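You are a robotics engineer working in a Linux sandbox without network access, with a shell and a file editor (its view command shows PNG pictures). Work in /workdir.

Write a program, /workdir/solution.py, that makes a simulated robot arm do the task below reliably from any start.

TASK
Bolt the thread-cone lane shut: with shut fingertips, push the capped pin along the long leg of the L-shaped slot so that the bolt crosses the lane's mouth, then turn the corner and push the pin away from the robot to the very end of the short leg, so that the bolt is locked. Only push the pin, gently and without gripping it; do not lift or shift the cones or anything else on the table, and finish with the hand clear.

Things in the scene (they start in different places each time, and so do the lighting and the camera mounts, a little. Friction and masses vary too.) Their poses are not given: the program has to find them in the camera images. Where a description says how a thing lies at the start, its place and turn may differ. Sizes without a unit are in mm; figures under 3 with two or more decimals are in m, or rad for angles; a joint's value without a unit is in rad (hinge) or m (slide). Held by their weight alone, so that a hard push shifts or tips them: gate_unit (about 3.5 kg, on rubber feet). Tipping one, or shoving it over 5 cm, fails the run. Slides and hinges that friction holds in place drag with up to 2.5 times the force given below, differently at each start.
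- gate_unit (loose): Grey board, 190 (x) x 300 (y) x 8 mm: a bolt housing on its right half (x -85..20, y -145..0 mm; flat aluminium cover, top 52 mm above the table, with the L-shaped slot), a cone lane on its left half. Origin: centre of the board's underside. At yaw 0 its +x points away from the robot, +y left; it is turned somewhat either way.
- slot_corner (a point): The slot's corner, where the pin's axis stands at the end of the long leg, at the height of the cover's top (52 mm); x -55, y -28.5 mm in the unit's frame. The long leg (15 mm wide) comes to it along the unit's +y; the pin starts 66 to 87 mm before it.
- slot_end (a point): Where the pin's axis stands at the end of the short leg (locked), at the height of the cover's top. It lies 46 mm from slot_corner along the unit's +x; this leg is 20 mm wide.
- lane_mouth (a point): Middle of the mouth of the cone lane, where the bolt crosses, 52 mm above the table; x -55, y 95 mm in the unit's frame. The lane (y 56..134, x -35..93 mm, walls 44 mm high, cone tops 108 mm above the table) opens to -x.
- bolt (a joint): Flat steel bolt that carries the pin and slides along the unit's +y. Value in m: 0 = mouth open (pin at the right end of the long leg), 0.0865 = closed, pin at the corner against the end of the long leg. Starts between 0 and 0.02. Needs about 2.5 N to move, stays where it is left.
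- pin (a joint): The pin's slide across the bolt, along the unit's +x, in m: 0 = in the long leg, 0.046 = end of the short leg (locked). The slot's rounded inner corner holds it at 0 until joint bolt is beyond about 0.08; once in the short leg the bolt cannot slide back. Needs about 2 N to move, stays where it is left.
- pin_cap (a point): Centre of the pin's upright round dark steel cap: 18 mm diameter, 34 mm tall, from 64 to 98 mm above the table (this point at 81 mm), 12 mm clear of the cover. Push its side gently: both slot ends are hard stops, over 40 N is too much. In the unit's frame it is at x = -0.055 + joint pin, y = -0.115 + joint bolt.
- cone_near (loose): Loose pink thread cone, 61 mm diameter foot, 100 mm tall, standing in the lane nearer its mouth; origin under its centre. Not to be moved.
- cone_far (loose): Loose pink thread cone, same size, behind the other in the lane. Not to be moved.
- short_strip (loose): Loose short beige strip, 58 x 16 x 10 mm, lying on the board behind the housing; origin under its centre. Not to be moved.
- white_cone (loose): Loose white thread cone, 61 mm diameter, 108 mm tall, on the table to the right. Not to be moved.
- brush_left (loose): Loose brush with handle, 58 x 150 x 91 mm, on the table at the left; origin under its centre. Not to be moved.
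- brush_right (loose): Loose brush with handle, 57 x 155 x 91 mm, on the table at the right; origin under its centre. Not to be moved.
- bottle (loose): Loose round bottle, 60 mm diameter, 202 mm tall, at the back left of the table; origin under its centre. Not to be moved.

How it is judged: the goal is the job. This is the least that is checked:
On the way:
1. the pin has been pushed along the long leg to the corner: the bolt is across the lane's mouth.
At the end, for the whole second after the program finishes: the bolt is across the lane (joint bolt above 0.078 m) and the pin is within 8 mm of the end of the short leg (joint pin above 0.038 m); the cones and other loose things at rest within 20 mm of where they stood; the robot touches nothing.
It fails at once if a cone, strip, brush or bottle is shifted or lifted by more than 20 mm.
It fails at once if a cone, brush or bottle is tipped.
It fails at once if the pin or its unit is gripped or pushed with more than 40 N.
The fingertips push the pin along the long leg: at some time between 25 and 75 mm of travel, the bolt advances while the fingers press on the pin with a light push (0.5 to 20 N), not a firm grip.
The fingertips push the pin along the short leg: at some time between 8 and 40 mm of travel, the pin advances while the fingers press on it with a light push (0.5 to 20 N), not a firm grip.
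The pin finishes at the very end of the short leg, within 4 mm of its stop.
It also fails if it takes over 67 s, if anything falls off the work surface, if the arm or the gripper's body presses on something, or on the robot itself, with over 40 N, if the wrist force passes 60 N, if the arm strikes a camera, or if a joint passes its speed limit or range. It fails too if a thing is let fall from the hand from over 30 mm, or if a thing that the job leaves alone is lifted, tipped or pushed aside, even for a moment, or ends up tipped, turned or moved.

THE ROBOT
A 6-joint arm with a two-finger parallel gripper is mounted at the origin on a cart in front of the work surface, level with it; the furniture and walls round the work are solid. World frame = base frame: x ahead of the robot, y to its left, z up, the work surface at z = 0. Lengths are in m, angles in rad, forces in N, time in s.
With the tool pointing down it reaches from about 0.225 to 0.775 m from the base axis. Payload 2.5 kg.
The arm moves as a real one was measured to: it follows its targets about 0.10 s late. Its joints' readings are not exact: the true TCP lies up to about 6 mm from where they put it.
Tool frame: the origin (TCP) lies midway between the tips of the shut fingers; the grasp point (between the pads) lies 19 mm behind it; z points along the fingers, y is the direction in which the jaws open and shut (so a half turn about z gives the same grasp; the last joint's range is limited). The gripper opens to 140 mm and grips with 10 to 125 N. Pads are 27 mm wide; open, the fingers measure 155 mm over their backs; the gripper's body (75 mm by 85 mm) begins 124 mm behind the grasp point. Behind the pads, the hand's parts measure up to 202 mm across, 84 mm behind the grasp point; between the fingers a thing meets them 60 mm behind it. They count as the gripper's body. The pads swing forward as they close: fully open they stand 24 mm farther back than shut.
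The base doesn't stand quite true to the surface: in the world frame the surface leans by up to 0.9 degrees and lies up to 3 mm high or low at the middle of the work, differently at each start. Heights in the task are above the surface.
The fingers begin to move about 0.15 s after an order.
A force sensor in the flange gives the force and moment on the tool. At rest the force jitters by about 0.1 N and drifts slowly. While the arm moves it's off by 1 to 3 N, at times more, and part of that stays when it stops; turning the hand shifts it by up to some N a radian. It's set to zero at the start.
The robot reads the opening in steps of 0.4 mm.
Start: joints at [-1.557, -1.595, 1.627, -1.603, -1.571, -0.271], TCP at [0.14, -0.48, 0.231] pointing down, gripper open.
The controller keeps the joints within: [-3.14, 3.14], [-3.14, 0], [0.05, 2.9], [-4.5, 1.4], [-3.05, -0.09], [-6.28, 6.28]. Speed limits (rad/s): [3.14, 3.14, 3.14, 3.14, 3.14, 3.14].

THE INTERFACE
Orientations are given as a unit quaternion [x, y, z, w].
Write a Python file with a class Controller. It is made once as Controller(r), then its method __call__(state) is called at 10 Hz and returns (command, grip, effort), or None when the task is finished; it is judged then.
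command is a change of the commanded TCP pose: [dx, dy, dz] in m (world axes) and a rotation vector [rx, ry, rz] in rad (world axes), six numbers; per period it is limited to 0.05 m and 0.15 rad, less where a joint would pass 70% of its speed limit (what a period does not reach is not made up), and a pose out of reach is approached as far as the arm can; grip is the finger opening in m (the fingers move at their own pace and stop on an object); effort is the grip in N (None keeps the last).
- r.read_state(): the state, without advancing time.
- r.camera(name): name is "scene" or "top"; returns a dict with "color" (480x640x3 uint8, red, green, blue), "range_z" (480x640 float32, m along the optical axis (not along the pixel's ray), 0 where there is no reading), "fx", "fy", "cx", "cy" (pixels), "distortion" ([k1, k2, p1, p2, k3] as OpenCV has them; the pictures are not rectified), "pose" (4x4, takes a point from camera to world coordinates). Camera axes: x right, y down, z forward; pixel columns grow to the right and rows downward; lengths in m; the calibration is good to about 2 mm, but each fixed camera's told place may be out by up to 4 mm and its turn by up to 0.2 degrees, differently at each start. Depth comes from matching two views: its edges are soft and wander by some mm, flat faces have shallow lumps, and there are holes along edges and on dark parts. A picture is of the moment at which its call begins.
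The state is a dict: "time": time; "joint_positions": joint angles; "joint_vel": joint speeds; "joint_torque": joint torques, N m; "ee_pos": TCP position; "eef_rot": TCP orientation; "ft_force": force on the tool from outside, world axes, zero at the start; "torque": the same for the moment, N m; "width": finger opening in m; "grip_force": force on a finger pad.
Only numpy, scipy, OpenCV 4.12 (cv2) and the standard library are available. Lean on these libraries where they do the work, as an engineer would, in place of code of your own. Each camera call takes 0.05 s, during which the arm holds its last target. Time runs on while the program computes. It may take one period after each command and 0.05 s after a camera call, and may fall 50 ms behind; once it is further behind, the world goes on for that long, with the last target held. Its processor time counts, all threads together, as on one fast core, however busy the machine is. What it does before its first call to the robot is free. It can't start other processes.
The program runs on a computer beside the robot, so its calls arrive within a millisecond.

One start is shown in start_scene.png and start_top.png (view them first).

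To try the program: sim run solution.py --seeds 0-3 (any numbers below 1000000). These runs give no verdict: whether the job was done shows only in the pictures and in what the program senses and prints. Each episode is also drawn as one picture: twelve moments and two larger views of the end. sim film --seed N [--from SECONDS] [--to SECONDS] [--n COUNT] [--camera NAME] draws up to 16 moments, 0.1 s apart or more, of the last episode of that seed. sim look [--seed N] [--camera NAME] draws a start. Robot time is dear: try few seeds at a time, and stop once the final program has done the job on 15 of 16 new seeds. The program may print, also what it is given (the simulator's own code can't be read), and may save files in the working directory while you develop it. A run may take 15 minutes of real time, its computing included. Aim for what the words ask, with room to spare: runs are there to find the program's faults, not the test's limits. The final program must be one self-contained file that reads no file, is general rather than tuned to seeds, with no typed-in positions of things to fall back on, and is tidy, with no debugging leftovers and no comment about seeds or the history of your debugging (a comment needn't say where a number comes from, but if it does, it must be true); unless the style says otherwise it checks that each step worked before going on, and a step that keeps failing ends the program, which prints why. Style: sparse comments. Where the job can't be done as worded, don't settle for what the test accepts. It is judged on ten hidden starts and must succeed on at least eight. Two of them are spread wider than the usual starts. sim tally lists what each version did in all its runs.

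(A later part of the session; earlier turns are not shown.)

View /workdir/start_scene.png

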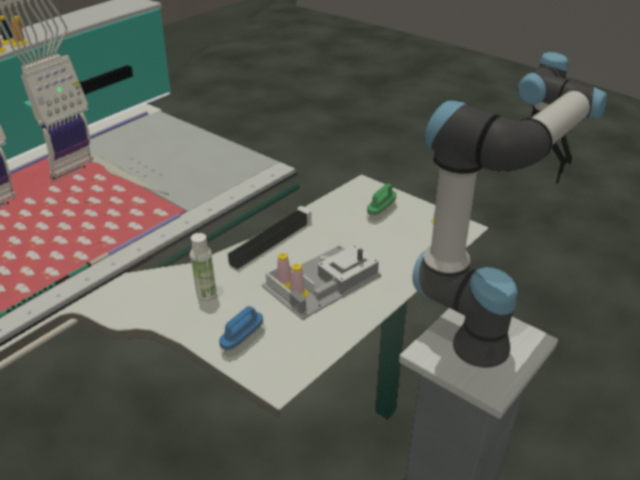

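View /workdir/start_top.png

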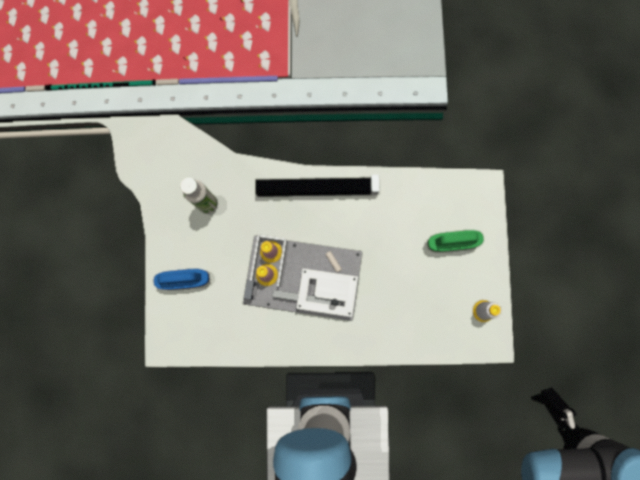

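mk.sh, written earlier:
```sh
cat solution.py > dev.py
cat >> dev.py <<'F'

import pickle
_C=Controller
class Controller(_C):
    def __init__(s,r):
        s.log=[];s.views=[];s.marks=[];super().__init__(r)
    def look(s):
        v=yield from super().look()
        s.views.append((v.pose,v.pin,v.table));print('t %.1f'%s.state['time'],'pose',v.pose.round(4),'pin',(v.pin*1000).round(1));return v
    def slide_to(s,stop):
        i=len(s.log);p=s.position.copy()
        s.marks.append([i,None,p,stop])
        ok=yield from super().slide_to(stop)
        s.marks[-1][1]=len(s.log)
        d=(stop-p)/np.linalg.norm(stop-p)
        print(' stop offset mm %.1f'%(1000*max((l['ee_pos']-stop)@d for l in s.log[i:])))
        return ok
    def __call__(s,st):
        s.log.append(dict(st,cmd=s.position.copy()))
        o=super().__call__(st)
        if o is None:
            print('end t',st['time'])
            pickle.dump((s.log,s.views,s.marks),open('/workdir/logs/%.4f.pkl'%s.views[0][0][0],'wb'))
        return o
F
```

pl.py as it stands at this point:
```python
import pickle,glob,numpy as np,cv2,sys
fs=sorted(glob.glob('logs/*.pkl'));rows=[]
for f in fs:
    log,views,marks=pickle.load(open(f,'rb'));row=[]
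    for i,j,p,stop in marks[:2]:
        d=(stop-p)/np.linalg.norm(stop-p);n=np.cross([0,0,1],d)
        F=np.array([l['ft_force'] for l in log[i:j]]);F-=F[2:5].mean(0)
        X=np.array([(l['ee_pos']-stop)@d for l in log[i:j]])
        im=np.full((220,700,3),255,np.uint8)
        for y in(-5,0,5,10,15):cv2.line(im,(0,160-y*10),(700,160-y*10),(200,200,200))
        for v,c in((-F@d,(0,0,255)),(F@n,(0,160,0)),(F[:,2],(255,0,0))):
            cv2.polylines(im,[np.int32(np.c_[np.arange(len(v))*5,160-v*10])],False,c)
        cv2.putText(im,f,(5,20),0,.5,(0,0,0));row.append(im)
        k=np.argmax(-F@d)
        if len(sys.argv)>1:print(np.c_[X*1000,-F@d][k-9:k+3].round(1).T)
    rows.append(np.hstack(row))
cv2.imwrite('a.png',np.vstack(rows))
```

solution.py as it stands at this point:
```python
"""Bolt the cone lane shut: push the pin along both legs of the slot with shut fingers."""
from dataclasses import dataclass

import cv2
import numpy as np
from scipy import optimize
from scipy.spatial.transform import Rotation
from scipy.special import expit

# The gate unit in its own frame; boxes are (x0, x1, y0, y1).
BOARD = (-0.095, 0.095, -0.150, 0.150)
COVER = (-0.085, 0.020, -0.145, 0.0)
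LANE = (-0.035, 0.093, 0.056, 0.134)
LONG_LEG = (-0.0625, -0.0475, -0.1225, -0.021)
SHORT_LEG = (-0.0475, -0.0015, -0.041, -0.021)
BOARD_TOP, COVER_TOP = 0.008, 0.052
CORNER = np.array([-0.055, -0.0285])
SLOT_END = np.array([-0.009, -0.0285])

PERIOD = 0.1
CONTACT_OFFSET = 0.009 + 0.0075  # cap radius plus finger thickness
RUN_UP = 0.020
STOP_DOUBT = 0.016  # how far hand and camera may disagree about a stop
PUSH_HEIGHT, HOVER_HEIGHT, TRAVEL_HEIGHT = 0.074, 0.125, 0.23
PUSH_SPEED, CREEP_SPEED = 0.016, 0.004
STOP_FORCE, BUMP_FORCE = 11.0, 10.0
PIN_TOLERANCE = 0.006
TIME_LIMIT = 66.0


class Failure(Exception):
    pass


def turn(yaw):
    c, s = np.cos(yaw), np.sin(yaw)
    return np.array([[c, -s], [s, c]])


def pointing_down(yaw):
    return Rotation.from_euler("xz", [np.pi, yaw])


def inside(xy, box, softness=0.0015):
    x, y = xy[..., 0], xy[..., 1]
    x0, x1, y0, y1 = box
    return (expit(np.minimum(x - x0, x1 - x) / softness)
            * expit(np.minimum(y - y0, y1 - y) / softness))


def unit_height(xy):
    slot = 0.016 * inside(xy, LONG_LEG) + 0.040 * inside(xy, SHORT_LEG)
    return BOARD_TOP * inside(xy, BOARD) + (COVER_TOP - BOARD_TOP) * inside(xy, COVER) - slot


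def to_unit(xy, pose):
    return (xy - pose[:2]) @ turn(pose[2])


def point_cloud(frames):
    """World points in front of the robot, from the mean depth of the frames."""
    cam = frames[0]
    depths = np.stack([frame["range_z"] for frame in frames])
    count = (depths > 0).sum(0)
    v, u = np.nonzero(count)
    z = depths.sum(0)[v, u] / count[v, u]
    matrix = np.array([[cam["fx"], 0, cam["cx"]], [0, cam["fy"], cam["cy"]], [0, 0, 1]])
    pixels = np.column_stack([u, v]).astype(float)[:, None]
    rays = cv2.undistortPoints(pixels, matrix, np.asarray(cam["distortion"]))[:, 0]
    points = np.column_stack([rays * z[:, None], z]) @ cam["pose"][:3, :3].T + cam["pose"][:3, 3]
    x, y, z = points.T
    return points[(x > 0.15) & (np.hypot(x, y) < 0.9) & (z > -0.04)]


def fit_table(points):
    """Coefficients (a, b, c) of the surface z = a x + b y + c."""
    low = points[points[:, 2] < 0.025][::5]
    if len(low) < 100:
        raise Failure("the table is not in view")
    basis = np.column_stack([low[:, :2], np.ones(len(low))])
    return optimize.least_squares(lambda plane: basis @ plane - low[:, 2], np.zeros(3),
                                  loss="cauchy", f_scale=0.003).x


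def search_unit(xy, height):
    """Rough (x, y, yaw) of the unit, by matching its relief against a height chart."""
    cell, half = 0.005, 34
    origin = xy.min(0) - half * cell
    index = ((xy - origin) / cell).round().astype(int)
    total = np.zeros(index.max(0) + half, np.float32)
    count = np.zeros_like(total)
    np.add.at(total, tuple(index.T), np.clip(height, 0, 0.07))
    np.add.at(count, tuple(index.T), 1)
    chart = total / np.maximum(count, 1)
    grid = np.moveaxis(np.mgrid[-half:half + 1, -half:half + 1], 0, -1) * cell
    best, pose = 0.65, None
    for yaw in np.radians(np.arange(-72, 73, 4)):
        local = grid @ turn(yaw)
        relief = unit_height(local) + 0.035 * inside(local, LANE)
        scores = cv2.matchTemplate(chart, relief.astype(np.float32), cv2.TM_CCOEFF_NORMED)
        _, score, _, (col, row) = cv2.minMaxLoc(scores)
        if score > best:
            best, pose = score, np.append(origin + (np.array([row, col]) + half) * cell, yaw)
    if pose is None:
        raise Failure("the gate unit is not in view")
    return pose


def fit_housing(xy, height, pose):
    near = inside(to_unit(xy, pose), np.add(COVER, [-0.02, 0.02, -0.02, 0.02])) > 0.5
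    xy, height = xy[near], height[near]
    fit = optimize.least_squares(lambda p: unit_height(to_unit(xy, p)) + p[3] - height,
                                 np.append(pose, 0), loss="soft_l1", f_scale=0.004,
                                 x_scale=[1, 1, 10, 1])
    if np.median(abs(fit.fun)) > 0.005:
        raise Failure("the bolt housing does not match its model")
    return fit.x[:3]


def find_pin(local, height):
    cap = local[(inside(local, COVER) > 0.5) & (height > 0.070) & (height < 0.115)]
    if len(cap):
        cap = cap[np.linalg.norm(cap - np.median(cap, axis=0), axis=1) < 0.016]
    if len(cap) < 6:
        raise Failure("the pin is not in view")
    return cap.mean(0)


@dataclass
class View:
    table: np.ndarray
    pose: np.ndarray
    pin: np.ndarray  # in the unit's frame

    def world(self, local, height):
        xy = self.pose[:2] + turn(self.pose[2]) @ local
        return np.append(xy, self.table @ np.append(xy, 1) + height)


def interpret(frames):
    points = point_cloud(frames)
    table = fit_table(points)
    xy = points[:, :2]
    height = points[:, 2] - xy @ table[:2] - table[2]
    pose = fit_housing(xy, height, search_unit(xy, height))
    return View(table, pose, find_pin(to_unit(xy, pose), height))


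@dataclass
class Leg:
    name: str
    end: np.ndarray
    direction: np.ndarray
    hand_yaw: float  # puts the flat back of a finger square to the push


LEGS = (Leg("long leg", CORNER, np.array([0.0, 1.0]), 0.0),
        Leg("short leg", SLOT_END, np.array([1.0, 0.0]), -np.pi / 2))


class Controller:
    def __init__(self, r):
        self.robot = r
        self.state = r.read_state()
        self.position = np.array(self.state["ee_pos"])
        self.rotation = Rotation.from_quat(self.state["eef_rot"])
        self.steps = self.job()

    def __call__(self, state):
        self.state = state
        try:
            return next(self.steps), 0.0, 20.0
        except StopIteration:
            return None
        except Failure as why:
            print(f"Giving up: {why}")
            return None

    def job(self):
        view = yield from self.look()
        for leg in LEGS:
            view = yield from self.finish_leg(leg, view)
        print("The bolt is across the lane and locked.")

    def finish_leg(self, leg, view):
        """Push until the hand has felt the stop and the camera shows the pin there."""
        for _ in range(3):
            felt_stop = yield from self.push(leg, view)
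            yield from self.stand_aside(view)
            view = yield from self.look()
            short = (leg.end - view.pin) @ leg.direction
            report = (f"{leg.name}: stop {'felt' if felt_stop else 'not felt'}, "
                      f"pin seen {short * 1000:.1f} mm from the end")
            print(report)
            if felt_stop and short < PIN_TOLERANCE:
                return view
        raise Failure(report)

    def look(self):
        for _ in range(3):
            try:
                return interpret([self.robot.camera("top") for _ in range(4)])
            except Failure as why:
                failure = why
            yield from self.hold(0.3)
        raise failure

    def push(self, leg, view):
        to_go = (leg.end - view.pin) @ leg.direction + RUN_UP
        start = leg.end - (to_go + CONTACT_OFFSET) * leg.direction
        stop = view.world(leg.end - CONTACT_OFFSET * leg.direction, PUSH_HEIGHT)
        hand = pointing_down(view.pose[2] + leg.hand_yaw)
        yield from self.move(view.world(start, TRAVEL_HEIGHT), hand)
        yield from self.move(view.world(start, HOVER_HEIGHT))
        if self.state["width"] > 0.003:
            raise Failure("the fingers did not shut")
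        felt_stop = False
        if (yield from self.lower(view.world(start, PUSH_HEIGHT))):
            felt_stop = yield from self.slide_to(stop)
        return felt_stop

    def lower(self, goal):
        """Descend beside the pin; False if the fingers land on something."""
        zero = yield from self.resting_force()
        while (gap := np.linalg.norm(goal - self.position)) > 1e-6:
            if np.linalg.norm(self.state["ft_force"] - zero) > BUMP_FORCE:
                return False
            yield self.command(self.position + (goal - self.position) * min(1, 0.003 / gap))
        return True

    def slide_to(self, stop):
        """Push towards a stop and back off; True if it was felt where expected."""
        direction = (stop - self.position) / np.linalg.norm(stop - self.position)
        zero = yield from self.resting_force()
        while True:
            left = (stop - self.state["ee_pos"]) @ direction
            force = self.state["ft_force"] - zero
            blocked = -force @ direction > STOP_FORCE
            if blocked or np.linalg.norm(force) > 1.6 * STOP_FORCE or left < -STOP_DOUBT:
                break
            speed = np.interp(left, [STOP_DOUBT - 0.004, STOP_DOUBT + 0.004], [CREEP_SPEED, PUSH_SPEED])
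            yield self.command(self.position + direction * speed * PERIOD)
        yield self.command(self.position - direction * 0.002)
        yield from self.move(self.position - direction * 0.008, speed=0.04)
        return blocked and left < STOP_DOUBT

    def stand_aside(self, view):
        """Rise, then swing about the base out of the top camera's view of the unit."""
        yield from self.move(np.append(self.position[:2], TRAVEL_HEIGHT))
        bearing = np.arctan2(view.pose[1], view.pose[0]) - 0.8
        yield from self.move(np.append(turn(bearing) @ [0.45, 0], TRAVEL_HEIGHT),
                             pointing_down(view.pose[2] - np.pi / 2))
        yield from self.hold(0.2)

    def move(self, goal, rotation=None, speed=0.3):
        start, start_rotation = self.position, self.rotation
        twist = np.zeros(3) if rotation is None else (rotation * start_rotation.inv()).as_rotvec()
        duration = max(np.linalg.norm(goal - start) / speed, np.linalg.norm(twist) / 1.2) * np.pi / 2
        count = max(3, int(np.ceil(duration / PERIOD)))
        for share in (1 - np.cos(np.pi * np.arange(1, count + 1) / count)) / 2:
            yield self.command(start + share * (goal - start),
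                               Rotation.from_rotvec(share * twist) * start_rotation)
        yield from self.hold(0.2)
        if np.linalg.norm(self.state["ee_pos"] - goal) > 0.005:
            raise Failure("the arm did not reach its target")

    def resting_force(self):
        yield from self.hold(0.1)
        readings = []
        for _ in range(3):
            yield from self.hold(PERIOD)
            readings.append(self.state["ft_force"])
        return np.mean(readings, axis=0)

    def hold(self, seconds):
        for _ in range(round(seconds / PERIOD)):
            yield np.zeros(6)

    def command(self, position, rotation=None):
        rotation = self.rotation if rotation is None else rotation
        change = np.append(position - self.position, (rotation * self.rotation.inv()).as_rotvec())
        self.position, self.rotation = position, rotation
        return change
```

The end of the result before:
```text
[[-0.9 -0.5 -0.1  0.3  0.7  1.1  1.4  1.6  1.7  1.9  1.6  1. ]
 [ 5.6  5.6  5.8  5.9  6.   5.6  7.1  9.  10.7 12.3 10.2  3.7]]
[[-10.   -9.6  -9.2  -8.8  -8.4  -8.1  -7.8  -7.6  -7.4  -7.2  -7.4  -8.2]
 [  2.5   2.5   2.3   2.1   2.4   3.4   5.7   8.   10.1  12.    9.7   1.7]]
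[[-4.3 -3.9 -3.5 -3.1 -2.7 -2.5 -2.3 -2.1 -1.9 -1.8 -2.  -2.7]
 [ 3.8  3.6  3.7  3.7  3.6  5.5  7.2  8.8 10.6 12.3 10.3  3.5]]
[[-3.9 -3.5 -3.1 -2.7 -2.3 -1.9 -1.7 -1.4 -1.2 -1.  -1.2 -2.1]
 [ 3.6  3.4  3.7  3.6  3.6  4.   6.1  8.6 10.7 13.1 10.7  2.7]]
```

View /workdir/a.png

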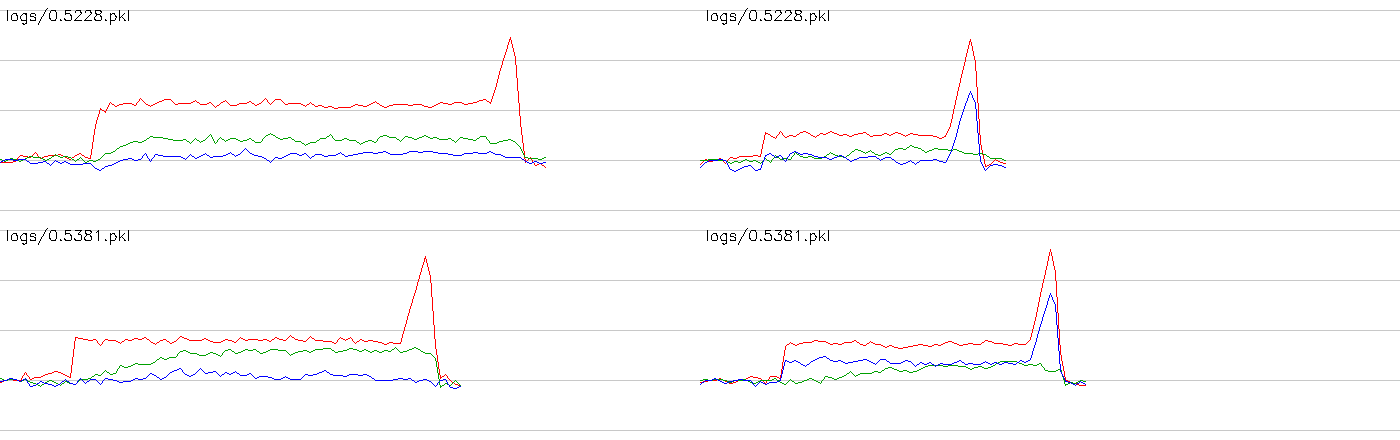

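```bash
cd /workdir; python3 - <<'E'
s=open('solution.py').read()
def rep(a,b):
    global s
    assert s.count(a)==1,a
    s=s.replace(a,b)
rep("0.074, 0.125, 0.23","0.074, 0.118, 0.23")
rep("PUSH_SPEED, CREEP_SPEED = 0.016, 0.004","LOWER_SPEED, PUSH_SPEED, CREEP_SPEED = 0.018, 0.016, 0.004")
rep("STOP_FORCE, BUMP_FORCE = 11.0, 10.0","STOP_FORCE, BUMP_FORCE, MAX_FORCE = 11.0, 8.0, 18.0")
rep("TIME_LIMIT = 66.0","LAST_PUSH_START = 48.0  # leaves time to finish the push and stand aside")
rep("1.6 * STOP_FORCE","MAX_FORCE")
rep("""            yield self.command(self.position + (goal - self.position) * min(1, 0.003 / gap))
""","""            share = min(1, LOWER_SPEED * PERIOD / gap)
            yield self.command(self.position + share * (goal - self.position))
""")
rep("""            speed = np.interp(left, [STOP_DOUBT - 0.004, STOP_DOUBT + 0.004], [CREEP_SPEED, PUSH_SPEED])
""","""            speed = np.interp(left - STOP_DOUBT, [-0.004, 0.004], [CREEP_SPEED, PUSH_SPEED])
""")
rep("""        yield self.command(self.position - direction * 0.002)
""","""        felt_stop = blocked and left < STOP_DOUBT
        if felt_stop:
            self.hand_offset -= left * direction
        yield self.command(self.position - direction * 0.002)
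""")
rep("        return blocked and left < STOP_DOUBT\n","        return felt_stop\n")
rep("        self.steps = self.job()\n","        self.hand_offset = np.zeros(3)  # felt minus seen position of the stops\n        self.steps = self.job()\n")
rep("""        for _ in range(3):
            felt_stop""","""        for _ in range(3):
            if self.state["time"] > LAST_PUSH_START:
                raise Failure(f"{leg.name}: no time left for another push")
            felt_stop""")
a=s.index("        to_go = ");b=s.index("    def lower")
s=s[:a]+'''        def target(back, height):
            local = leg.end - (back + CONTACT_OFFSET) * leg.direction
            return view.world(local, height) + self.hand_offset

        run = (leg.end - view.pin) @ leg.direction + RUN_UP
        yield from self.move(target(run, TRAVEL_HEIGHT), pointing_down(view.pose[2] + leg.hand_yaw))
        yield from self.move(target(run, HOVER_HEIGHT))
        if self.state["width"] > 0.003:
            raise Failure("the fingers did not shut")
        if not (yield from self.lower(target(run, PUSH_HEIGHT))):
            print(f"{leg.name}: the fingers met something on the way down")
            return False
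        return (yield from self.slide_to(target(0.0, PUSH_HEIGHT)))

'''+s[b:]
rep("""    near = inside(to_unit(xy, pose), np.add(COVER, [-0.02, 0.02, -0.02, 0.02])) > 0.5
""","""    near = inside(to_unit(xy, pose), np.add(COVER, [-0.02, 0.02, -0.02, 0.02])) > 0.5
    near &= height < COVER_TOP + 0.012
""")
open('solution.py','w').write(s)
m=open('mk.sh').read()
m=m.replace("s.views.append((v.pose,v.pin,v.table))","s.views.append((v.pose,v.pin,v.table,s.robot.camera('top'),s.robot.camera('scene')))")
open('mk.sh','w').write(m)
E
rm logs/*; sh mk.sh; sim run dev.py --seeds 2-7; python3 pl.py
cat > sh.py <<'E'
import pickle,glob,numpy as np,cv2
rows=[]
for f in sorted(glob.glob('logs/*.pkl')):
    log,views,marks=pickle.load(open(f,'rb'));p=views[0][0];pl=views[0][2]
    X,Y=np.meshgrid(np.arange(.11,-.11,-.001),np.arange(.17,-.17,-.001),indexing='ij')
    c,s=np.cos(p[2]),np.sin(p[2]);W=np.dstack([c*X-s*Y+p[0],s*X+c*Y+p[1]]);W=np.dstack([W,W@pl[:2]+pl[2]+.052]);ims=[]
    for v in views[:3]:
        c=v[3];C=(W-c['pose'][:3,3])@c['pose'][:3,:3];n=C[...,:2]/C[...,2:];n=n*(1+c['distortion'][0]*(n**2).sum(-1,keepdims=True))
        ims.append(cv2.remap(c['color'][...,::-1],np.float32(n[...,0]*c['fx']+c['cx']),np.float32(n[...,1]*c['fy']+c['cy']),cv2.INTER_CUBIC))
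    g=[np.float32(cv2.cvtColor(i,cv2.COLOR_BGR2GRAY)) for i in(ims[0],ims[-1])]
    _,M=cv2.findTransformECC(g[0],g[1],np.eye(2,3,dtype=np.float32),cv2.MOTION_EUCLIDEAN,(3,50,1e-6),np.uint8((X>.01)|(Y<-.135)|(X<-.08)),1)
    print(f,'shift mm',(M@[170,110,1]-[170,110]).round(2),'deg %.2f'%np.degrees(M[1,0]))
    rows.append(np.hstack(ims+[np.uint8(np.clip(cv2.absdiff(ims[0],ims[-1])*3.,0,255))]))
cv2.imwrite('b.png',np.vstack(rows))
E
python3 sh.py
```

View /workdir/a.png

View /workdir/b.png

```text
seed 2: ran (38.73 s, 0.33 s of it while the program computed)
  peaks (forces smoothed over 0.04 s; joint_speed as a share of its limit): {'wrist_N': 12.62, 'joint_speed': 0.23}
  printed:
    t 0.0 pose [ 0.5594  0.0276 -0.0761] pin [ -54.1 -102.4]
     stop offset mm 2.3
    t 21.0 pose [ 0.5592  0.0277 -0.0685] pin [-56.9 -29.3]
    long leg: stop felt, pin seen 0.8 mm from the end
     stop offset mm -6.6
    t 37.0 pose [ 0.5591  0.0276 -0.0689] pin [ -6.2 -29. ]
    short leg: stop felt, pin seen -2.8 mm from the end
    The bolt is across the lane and locked.
    end t 37.0333
seed 3: ran (41.91 s, 0.31 s of it while the program computed)
  peaks (forces smoothed over 0.04 s; joint_speed as a share of its limit): {'wrist_N': 14.5, 'joint_speed': 0.23}
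  printed:
    t 0.0 pose [0.5596 0.0099 0.1506] pin [ -56.2 -100.5]
     stop offset mm 9.3
    t 22.7 pose [0.5596 0.0101 0.142 ] pin [-61.7 -26.6]
    long leg: stop felt, pin seen -1.9 mm from the end
     stop offset mm -2.0
    t 40.2 pose [0.5591 0.0104 0.1514] pin [ -9.2 -28.1]
    short leg: stop felt, pin seen 0.2 mm from the end
    The bolt is across the lane and locked.
    end t 40.225
seed 4: ran (40.29 s, 0.29 s of it while the program computed)
  peaks (forces smoothed over 0.04 s; joint_speed as a share of its limit): {'wrist_N': 14.44, 'joint_speed': 0.24}
  printed:
    t 0.0 pose [0.4991 0.0392 0.1029] pin [-54.4 -94.9]
     stop offset mm 3.2
    t 20.7 pose [0.4993 0.0393 0.1046] pin [-52.3 -27.1]
    long leg: stop felt, pin seen -1.4 mm from the end
     stop offset mm 3.3
    t 38.6 pose [0.4989 0.0391 0.1057] pin [ -8.3 -26.9]
    short leg: stop felt, pin seen -0.7 mm from the end
    The bolt is across the lane and locked.
    end t 38.6083
seed 5: ran (39.82 s, 0.32 s of it while the program computed)
  peaks (forces smoothed over 0.04 s; joint_speed as a share of its limit): {'wrist_N': 15.75, 'joint_speed': 0.24}
  printed:
    t 0.0 pose [ 0.4994 -0.0669  0.0139] pin [ -55.1 -105.6]
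     stop offset mm 4.7
    t 21.2 pose [ 0.5    -0.0667  0.0115] pin [-56.8 -27.8]
    long leg: stop felt, pin seen -0.7 mm from the end
     stop offset mm -1.6
    t 38.1 pose [ 0.4995 -0.0674  0.0151] pin [ -9.  -27.6]
    short leg: stop felt, pin seen -0.0 mm from the end
    The bolt is across the lane and locked.
    end t 38.1333
seed 6: ran (39.73 s, 0.23 s of it while the program computed)
  peaks (forces smoothed over 0.04 s; joint_speed as a share of its limit): {'wrist_N': 13.36, 'joint_speed': 0.24}
  printed:
    t 0.0 pose [ 0.5155 -0.0882  0.1452] pin [ -54.7 -107.3]
     stop offset mm 6.1
    t 21.6 pose [ 0.5152 -0.0889  0.144 ] pin [-54.6 -28.4]
    long leg: stop felt, pin seen -0.1 mm from the end
     stop offset mm -2.2
    t 38.0 pose [ 0.5144 -0.0884  0.1516] pin [ -6.8 -26.7]
    short leg: stop felt, pin seen -2.2 mm from the end
    The bolt is across the lane and locked.
    end t 38.0333
seed 7: ran (40.24 s, 0.24 s of it while the program computed)
  peaks (forces smoothed over 0.04 s; joint_speed as a share of its limit): {'wrist_N': 12.92, 'joint_speed': 0.24}
  printed:
    t 0.0 pose [0.5559 0.1541 0.1263] pin [ -55.3 -116.9]
     stop offset mm 1.7
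    t 22.2 pose [0.5568 0.1533 0.1182] pin [-59.2 -26.9]
    long leg: stop felt, pin seen -1.6 mm from the end
     stop offset mm -6.2
    t 38.6 pose [0.555  0.1532 0.1299] pin [ -9.6 -29.7]
    short leg: stop felt, pin seen 0.6 mm from the end
    The bolt is across the lane and locked.
    end t 38.5583
seed 2 drawn, picture: /workdir/pics/film_14_2.png
seed 3 drawn, picture: /workdir/pics/film_14_3.png
seed 4 drawn, picture: /workdir/pics/film_14_4.png
seed 5 drawn, picture: /workdir/pics/film_14_5.png
seed 6 drawn, picture: /workdir/pics/film_14_6.png
seed 7 drawn, picture: /workdir/pics/film_14_7.png
6 run
logs/0.4991.pkl shift mm [-0.01 -0.02] deg -0.00
logs/0.4994.pkl shift mm [-0.01  0.01] deg 0.00
logs/0.5155.pkl shift mm [0.01 0.01] deg -0.00
logs/0.5559.pkl shift mm [-0.01 -0.01] deg -0.00
logs/0.5594.pkl shift mm [ 0.02 -0.02] deg 0.00
logs/0.5596.pkl shift mm [ 0. -0.] deg 0.01
```

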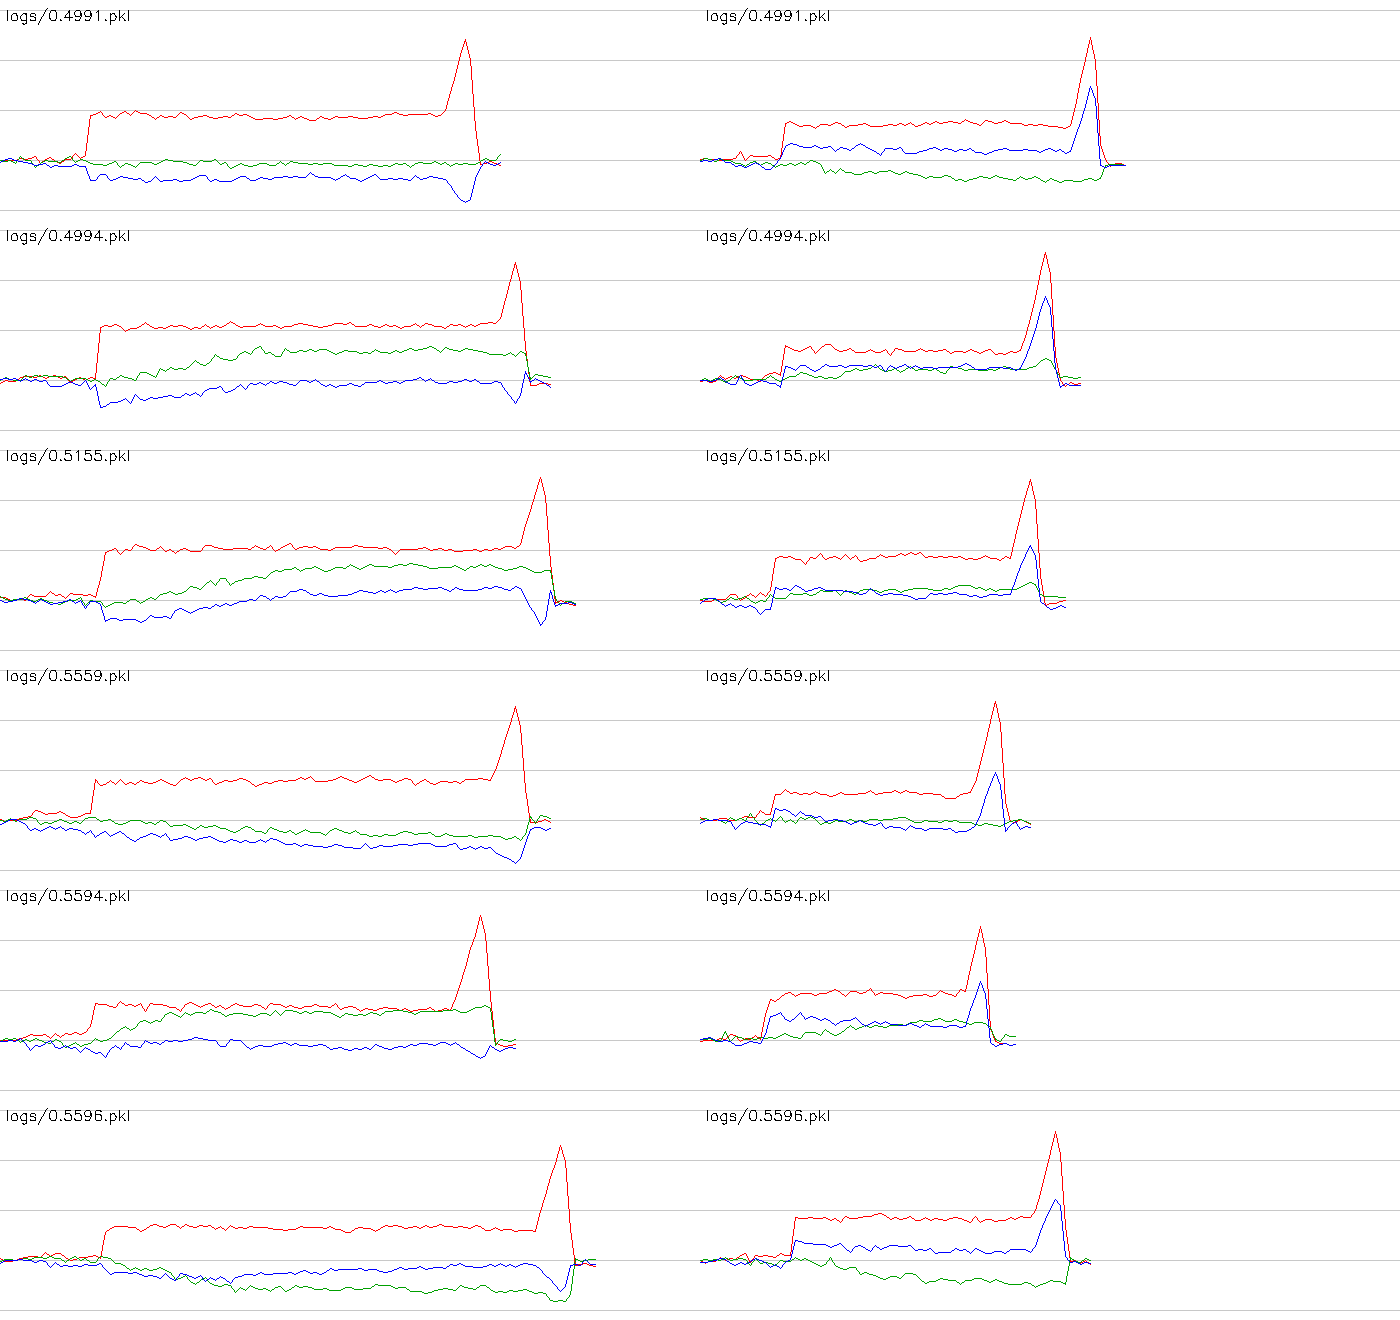

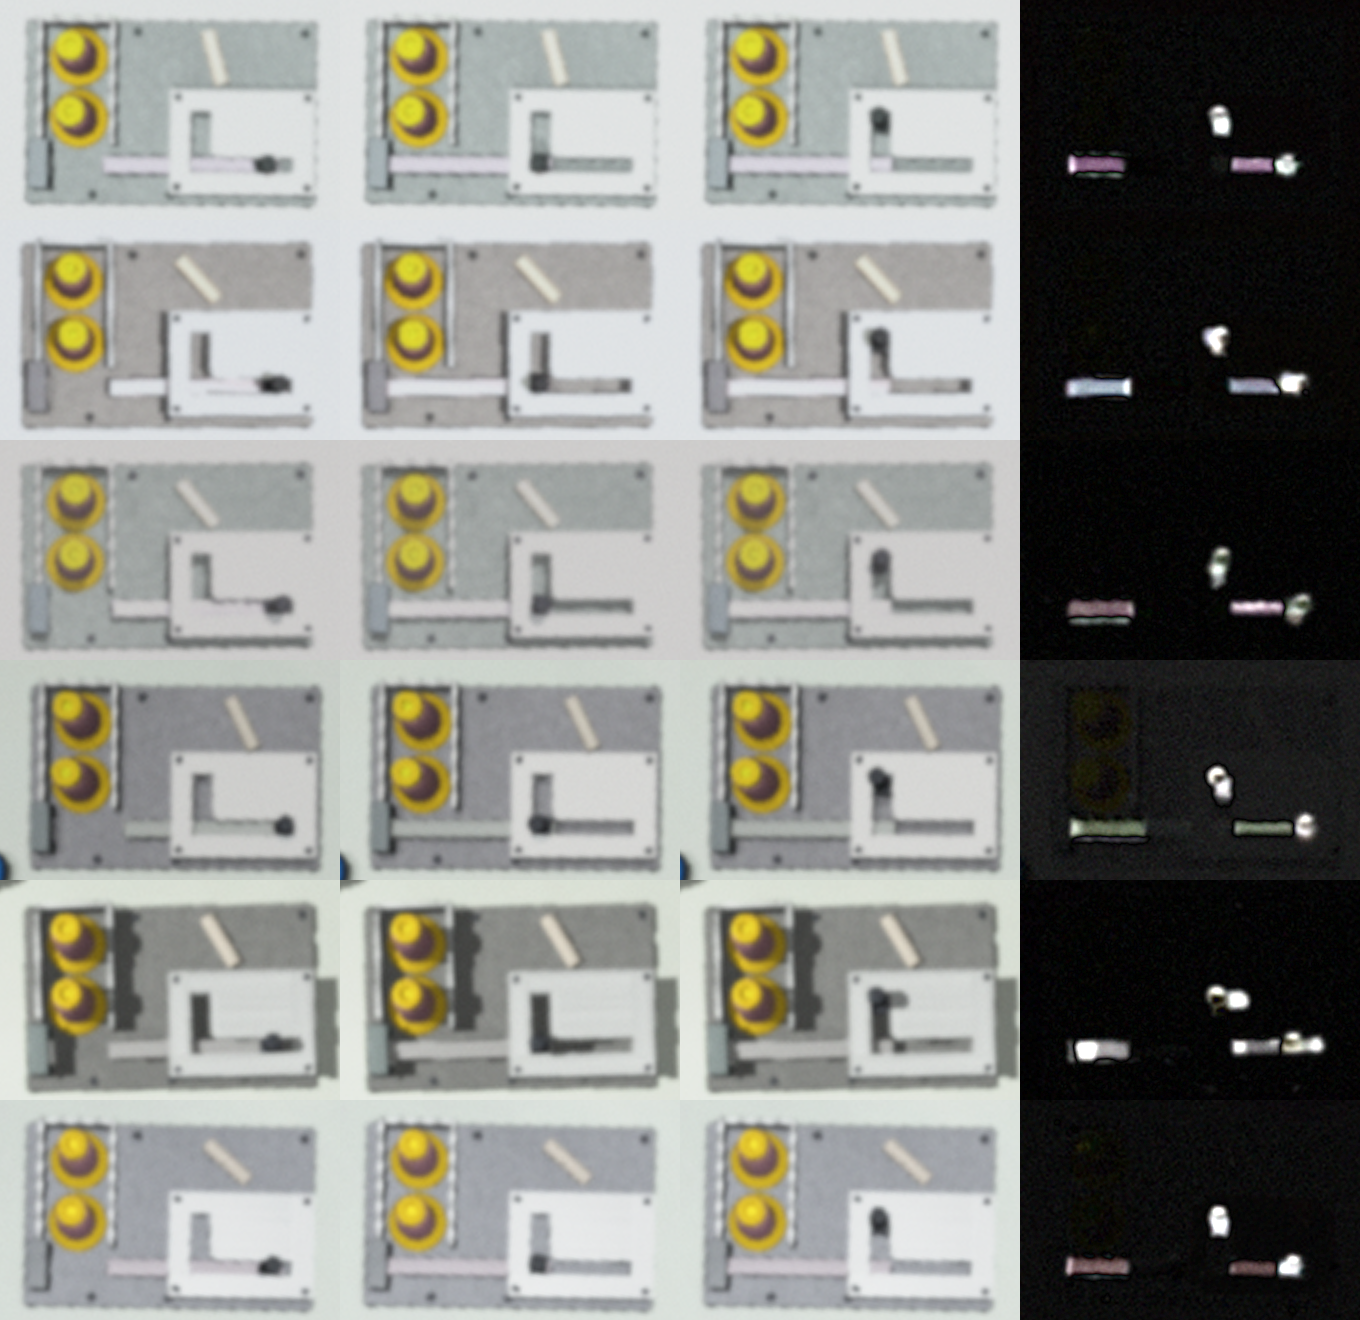

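```bash
cd /workdir; python3 - <<'E'
s=open('solution.py').read()
def rep(a,b):
    global s
    assert s.count(a)==1,a
    s=s.replace(a,b)
rep("RUN_UP = 0.020","RUN_UP = 0.024")
rep("STOP_DOUBT = 0.016","STOP_DOUBT = 0.020")
rep("[-0.004, 0.004]","[-0.006, 0.0]")
rep("PIN_TOLERANCE = 0.006","PIN_TOLERANCE = 0.010  # the camera check is coarse; the felt stop is the exact one")
rep("LAST_PUSH_START = 48.0","LAST_PUSH_START = 45.0")
open('solution.py','w').write(s)
E
sim run solution.py --seeds 100-107
```

```text
seed 100: ran (42.26 s, 0.26 s of it while the program computed)
  peaks (forces smoothed over 0.04 s; joint_speed as a share of its limit): {'wrist_N': 14.05, 'joint_speed': 0.25}
  printed:
    long leg: stop felt, pin seen -2.7 mm from the end
    short leg: stop felt, pin seen 0.5 mm from the end
    The bolt is across the lane and locked.
seed 101: ran (39.48 s, 0.28 s of it while the program computed)
  peaks (forces smoothed over 0.04 s; joint_speed as a share of its limit): {'wrist_N': 12.6, 'joint_speed': 0.24}
  printed:
    long leg: stop felt, pin seen -2.3 mm from the end
    short leg: stop felt, pin seen 1.1 mm from the end
    The bolt is across the lane and locked.
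seed 102: ran (37.51 s, 0.31 s of it while the program computed)
  peaks (forces smoothed over 0.04 s; joint_speed as a share of its limit): {'wrist_N': 14.67, 'joint_speed': 0.23}
  printed:
    long leg: stop felt, pin seen 1.0 mm from the end
    short leg: stop felt, pin seen 2.3 mm from the end
    The bolt is across the lane and locked.
seed 103: ran (38.64 s, 0.24 s of it while the program computed)
  peaks (forces smoothed over 0.04 s; joint_speed as a share of its limit): {'wrist_N': 12.29, 'joint_speed': 0.24}
  printed:
    long leg: stop felt, pin seen -1.2 mm from the end
    short leg: stop felt, pin seen 3.0 mm from the end
    The bolt is across the lane and locked.
seed 104: ran (41.62 s, 0.32 s of it while the program computed)
  peaks (forces smoothed over 0.04 s; joint_speed as a share of its limit): {'wrist_N': 13.56, 'joint_speed': 0.24}
  printed:
    long leg: stop felt, pin seen -1.4 mm from the end
    short leg: stop felt, pin seen -1.9 mm from the end
    The bolt is across the lane and locked.
seed 105: ran (37.28 s, 0.28 s of it while the program computed)
  peaks (forces smoothed over 0.04 s; joint_speed as a share of its limit): {'wrist_N': 15.64, 'joint_speed': 0.25}
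  printed:
    long leg: stop felt, pin seen -2.5 mm from the end
    short leg: stop felt, pin seen 1.3 mm from the end
    The bolt is across the lane and locked.
seed 106: ran (41.08 s, 0.28 s of it while the program computed)
  peaks (forces smoothed over 0.04 s; joint_speed as a share of its limit): {'wrist_N': 14.31, 'joint_speed': 0.24}
  printed:
    long leg: stop felt, pin seen 1.0 mm from the end
    short leg: stop felt, pin seen 1.3 mm from the end
    The bolt is across the lane and locked.
seed 107: ran (41.0 s, 0.3 s of it while the program computed)
  peaks (forces smoothed over 0.04 s; joint_speed as a share of its limit): {'wrist_N': 14.16, 'joint_speed': 0.24}
  printed:
    long leg: stop felt, pin seen -2.0 mm from the end
    short leg: stop felt, pin seen 0.5 mm from the end
    The bolt is across the lane and locked.
seed 100 drawn, picture: /workdir/pics/film_22_100.png
seed 101 drawn, picture: /workdir/pics/film_22_101.png
seed 102 drawn, picture: /workdir/pics/film_22_102.png
seed 103 drawn, picture: /workdir/pics/film_22_103.png
seed 104 drawn, picture: /workdir/pics/film_22_104.png
seed 105 drawn, picture: /workdir/pics/film_22_105.png
seed 106 drawn, picture: /workdir/pics/film_22_106.png
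seed 107 drawn, picture: /workdir/pics/film_22_107.png
8 run
```

```bash
cd /workdir; sim run solution.py --seeds 108-115 | grep -v drawn; sim tally; python3 - <<'E'
import cv2,glob,numpy as np
T=[]
for s in range(100,116):
    im=cv2.imread(glob.glob(f'pics/film_*_{s}.png')[0])
    t=cv2.resize(im[790:1010,130:480],None,fx=1.4,fy=1.4,interpolation=cv2.INTER_CUBIC);cv2.putText(t,str(s),(5,300),0,.6,(0,0,255),2);T.append(t)
cv2.imwrite('a.png',np.vstack([np.hstack(T[i:i+4]) for i in range(0,16,4)]))
E
sed -n '/^class Controller/,$p' solution.py
```

View /workdir/a.png

```text
seed 108: ran (40.78 s, 0.28 s of it while the program computed)
  peaks (forces smoothed over 0.04 s; joint_speed as a share of its limit): {'wrist_N': 14.97, 'joint_speed': 0.25}
  printed:
    long leg: stop felt, pin seen -0.4 mm from the end
    short leg: stop felt, pin seen -0.2 mm from the end
    The bolt is across the lane and locked.
seed 109: ran (42.63 s, 0.33 s of it while the program computed)
  peaks (forces smoothed over 0.04 s; joint_speed as a share of its limit): {'wrist_N': 13.09, 'joint_speed': 0.24}
  printed:
    long leg: stop felt, pin seen -1.9 mm from the end
    short leg: stop felt, pin seen 0.9 mm from the end
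    The bolt is across the lane and locked.
seed 110: ran (43.18 s, 0.28 s of it while the program computed)
  peaks (forces smoothed over 0.04 s; joint_speed as a share of its limit): {'wrist_N': 13.99, 'joint_speed': 0.24}
  printed:
    long leg: stop felt, pin seen -0.8 mm from the end
    short leg: stop felt, pin seen 2.4 mm from the end
    The bolt is across the lane and locked.
seed 111: ran (42.27 s, 0.27 s of it while the program computed)
  peaks (forces smoothed over 0.04 s; joint_speed as a share of its limit): {'wrist_N': 12.85, 'joint_speed': 0.23}
  printed:
    long leg: stop felt, pin seen -0.3 mm from the end
    short leg: stop felt, pin seen 1.8 mm from the end
    The bolt is across the lane and locked.
seed 112: ran (39.37 s, 0.27 s of it while the program computed)
  peaks (forces smoothed over 0.04 s; joint_speed as a share of its limit): {'wrist_N': 12.33, 'joint_speed': 0.24}
  printed:
    long leg: stop felt, pin seen 1.0 mm from the end
    short leg: stop felt, pin seen -0.2 mm from the end
    The bolt is across the lane and locked.
seed 113: ran (37.63 s, 0.23 s of it while the program computed)
  peaks (forces smoothed over 0.04 s; joint_speed as a share of its limit): {'wrist_N': 12.99, 'joint_speed': 0.24}
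  printed:
    long leg: stop felt, pin seen -0.6 mm from the end
    short leg: stop felt, pin seen -0.3 mm from the end
    The bolt is across the lane and locked.
seed 114: ran (43.78 s, 0.28 s of it while the program computed)
  peaks (forces smoothed over 0.04 s; joint_speed as a share of its limit): {'wrist_N': 14.09, 'joint_speed': 0.24}
  printed:
    long leg: stop felt, pin seen -4.2 mm from the end
    short leg: stop felt, pin seen 1.3 mm from the end
    The bolt is across the lane and locked.
seed 115: ran (41.6 s, 0.3 s of it while the program computed)
  peaks (forces smoothed over 0.04 s; joint_speed as a share of its limit): {'wrist_N': 12.22, 'joint_speed': 0.24}
  printed:
    long leg: stop felt, pin seen -3.4 mm from the end
    short leg: stop felt, pin seen 0.1 mm from the end
    The bolt is across the lane and locked.
8 run
version 1, cap.py: 6 runs, on seeds 0-5; peak wrist force 0 N, highest fall 0 mm, largest shift of a thing to be left alone 0 mm
version 2, dev.py: 2 runs, on seeds 0-1; peak wrist force 16 N, highest fall 0 mm, largest shift of a thing to be left alone 0 mm
version 3, dev.py: 6 runs, on seeds 2-7; peak wrist force 16 N, highest fall 0 mm, largest shift of a thing to be left alone 0 mm
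version 4, solution.py as it stands: 16 runs, on seeds 100-115; peak wrist force 16 N, highest fall 0 mm, largest shift of a thing to be left alone 0 mm
class Controller:
    def __init__(self, r):
        self.robot = r
        self.state = r.read_state()
        self.position = np.array(self.state["ee_pos"])
        self.rotation = Rotation.from_quat(self.state["eef_rot"])
        self.hand_offset = np.zeros(3)  # felt minus seen position of the stops
        self.steps = self.job()

    def __call__(self, state):
        self.state = state
        try:
            return next(self.steps), 0.0, 20.0
        except StopIteration:
            return None
        except Failure as why:
            print(f"Giving up: {why}")
            return None

    def job(self):
        view = yield from self.look()
        for leg in LEGS:
            view = yield from self.finish_leg(leg, view)
        print("The bolt is across the lane and locked.")

    def finish_leg(self, leg, view):
        """Push until the hand has felt the stop and the camera shows the pin there."""
        for _ in range(3):
            if self.state["time"] > LAST_PUSH_START:
                raise Failure(f"{leg.name}: no time left for another push")
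            felt_stop = yield from self.push(leg, view)
            yield from self.stand_aside(view)
            view = yield from self.look()
            short = (leg.end - view.pin) @ leg.direction
            report = (f"{leg.name}: stop {'felt' if felt_stop else 'not felt'}, "
                      f"pin seen {short * 1000:.1f} mm from the end")
            print(report)
            if felt_stop and short < PIN_TOLERANCE:
                return view
        raise Failure(report)

    def look(self):
        for _ in range(3):
            try:
                return interpret([self.robot.camera("top") for _ in range(4)])
            except Failure as why:
                failure = why
            yield from self.hold(0.3)
        raise failure

    def push(self, leg, view):
        def target(back, height):
            local = leg.end - (back + CONTACT_OFFSET) * leg.direction
            return view.world(local, height) + self.hand_offset

        run = (leg.end - view.pin) @ leg.direction + RUN_UP
        yield from self.move(target(run, TRAVEL_HEIGHT), pointing_down(view.pose[2] + leg.hand_yaw))
        yield from self.move(target(run, HOVER_HEIGHT))
        if self.state["width"] > 0.003:
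            raise Failure("the fingers did not shut")
        if not (yield from self.lower(target(run, PUSH_HEIGHT))):
            print(f"{leg.name}: the fingers met something on the way down")
            return False
        return (yield from self.slide_to(target(0.0, PUSH_HEIGHT)))

    def lower(self, goal):
        """Descend beside the pin; False if the fingers land on something."""
        zero = yield from self.resting_force()
        while (gap := np.linalg.norm(goal - self.position)) > 1e-6:
            if np.linalg.norm(self.state["ft_force"] - zero) > BUMP_FORCE:
                return False
            share = min(1, LOWER_SPEED * PERIOD / gap)
            yield self.command(self.position + share * (goal - self.position))
        return True

    def slide_to(self, stop):
        """Push towards a stop and back off; True if it was felt where expected."""
        direction = (stop - self.position) / np.linalg.norm(stop - self.position)
        zero = yield from self.resting_force()
        while True:
            left = (stop - self.state["ee_pos"]) @ direction
            force = self.state["ft_force"] - zero
            blocked = -force @ direction > STOP_FORCE
            if blocked or np.linalg.norm(force) > MAX_FORCE or left < -STOP_DOUBT:
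                break
            speed = np.interp(left - STOP_DOUBT, [-0.006, 0.0], [CREEP_SPEED, PUSH_SPEED])
            yield self.command(self.position + direction * speed * PERIOD)
        felt_stop = blocked and left < STOP_DOUBT
        if felt_stop:
            self.hand_offset -= left * direction
        yield self.command(self.position - direction * 0.002)
        yield from self.move(self.position - direction * 0.008, speed=0.04)
        return felt_stop

    def stand_aside(self, view):
        """Rise, then swing about the base out of the top camera's view of the unit."""
        yield from self.move(np.append(self.position[:2], TRAVEL_HEIGHT))
        bearing = np.arctan2(view.pose[1], view.pose[0]) - 0.8
        yield from self.move(np.append(turn(bearing) @ [0.45, 0], TRAVEL_HEIGHT),
                             pointing_down(view.pose[2] - np.pi / 2))
        yield from self.hold(0.2)

    def move(self, goal, rotation=None, speed=0.3):
        start, start_rotation = self.position, self.rotation
        twist = np.zeros(3) if rotation is None else (rotation * start_rotation.inv()).as_rotvec()
        duration = max(np.linalg.norm(goal - start) / speed, np.linalg.norm(twist) / 1.2) * np.pi / 2
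        count = max(3, int(np.ceil(duration / PERIOD)))
        for share in (1 - np.cos(np.pi * np.arange(1, count + 1) / count)) / 2:
            yield self.command(start + share * (goal - start),
                               Rotation.from_rotvec(share * twist) * start_rotation)
        yield from self.hold(0.2)
        if np.linalg.norm(self.state["ee_pos"] - goal) > 0.005:
            raise Failure("the arm did not reach its target")

    def resting_force(self):
        yield from self.hold(0.1)
        readings = []
        for _ in range(3):
            yield from self.hold(PERIOD)
            readings.append(self.state["ft_force"])
        return np.mean(readings, axis=0)

    def hold(self, seconds):
        for _ in range(round(seconds / PERIOD)):
            yield np.zeros(6)

    def command(self, position, rotation=None):
        rotation = self.rotation if rotation is None else rotation
        change = np.append(position - self.position, (rotation * self.rotation.inv()).as_rotvec())
        self.position, self.rotation = position, rotation
        return change
```

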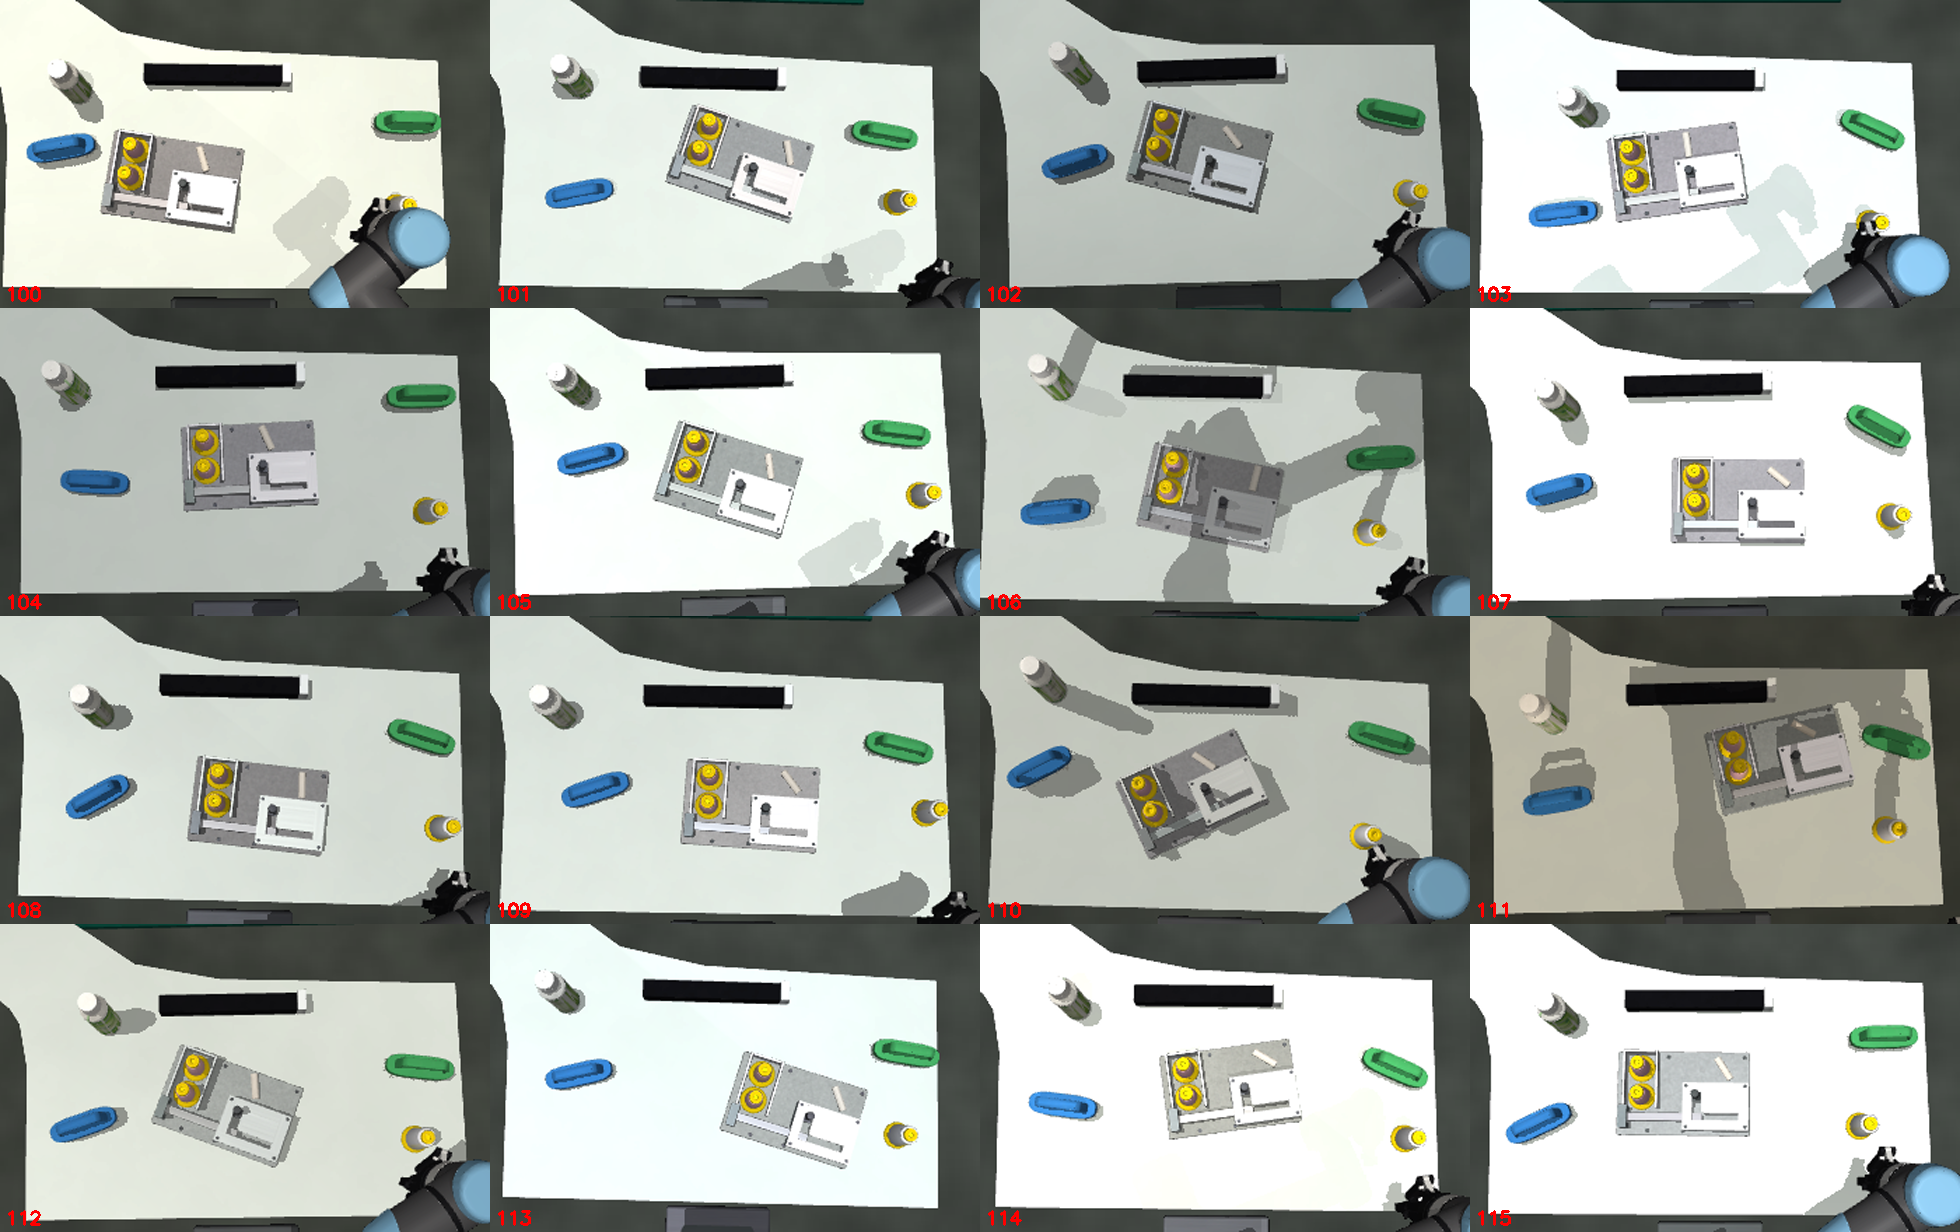

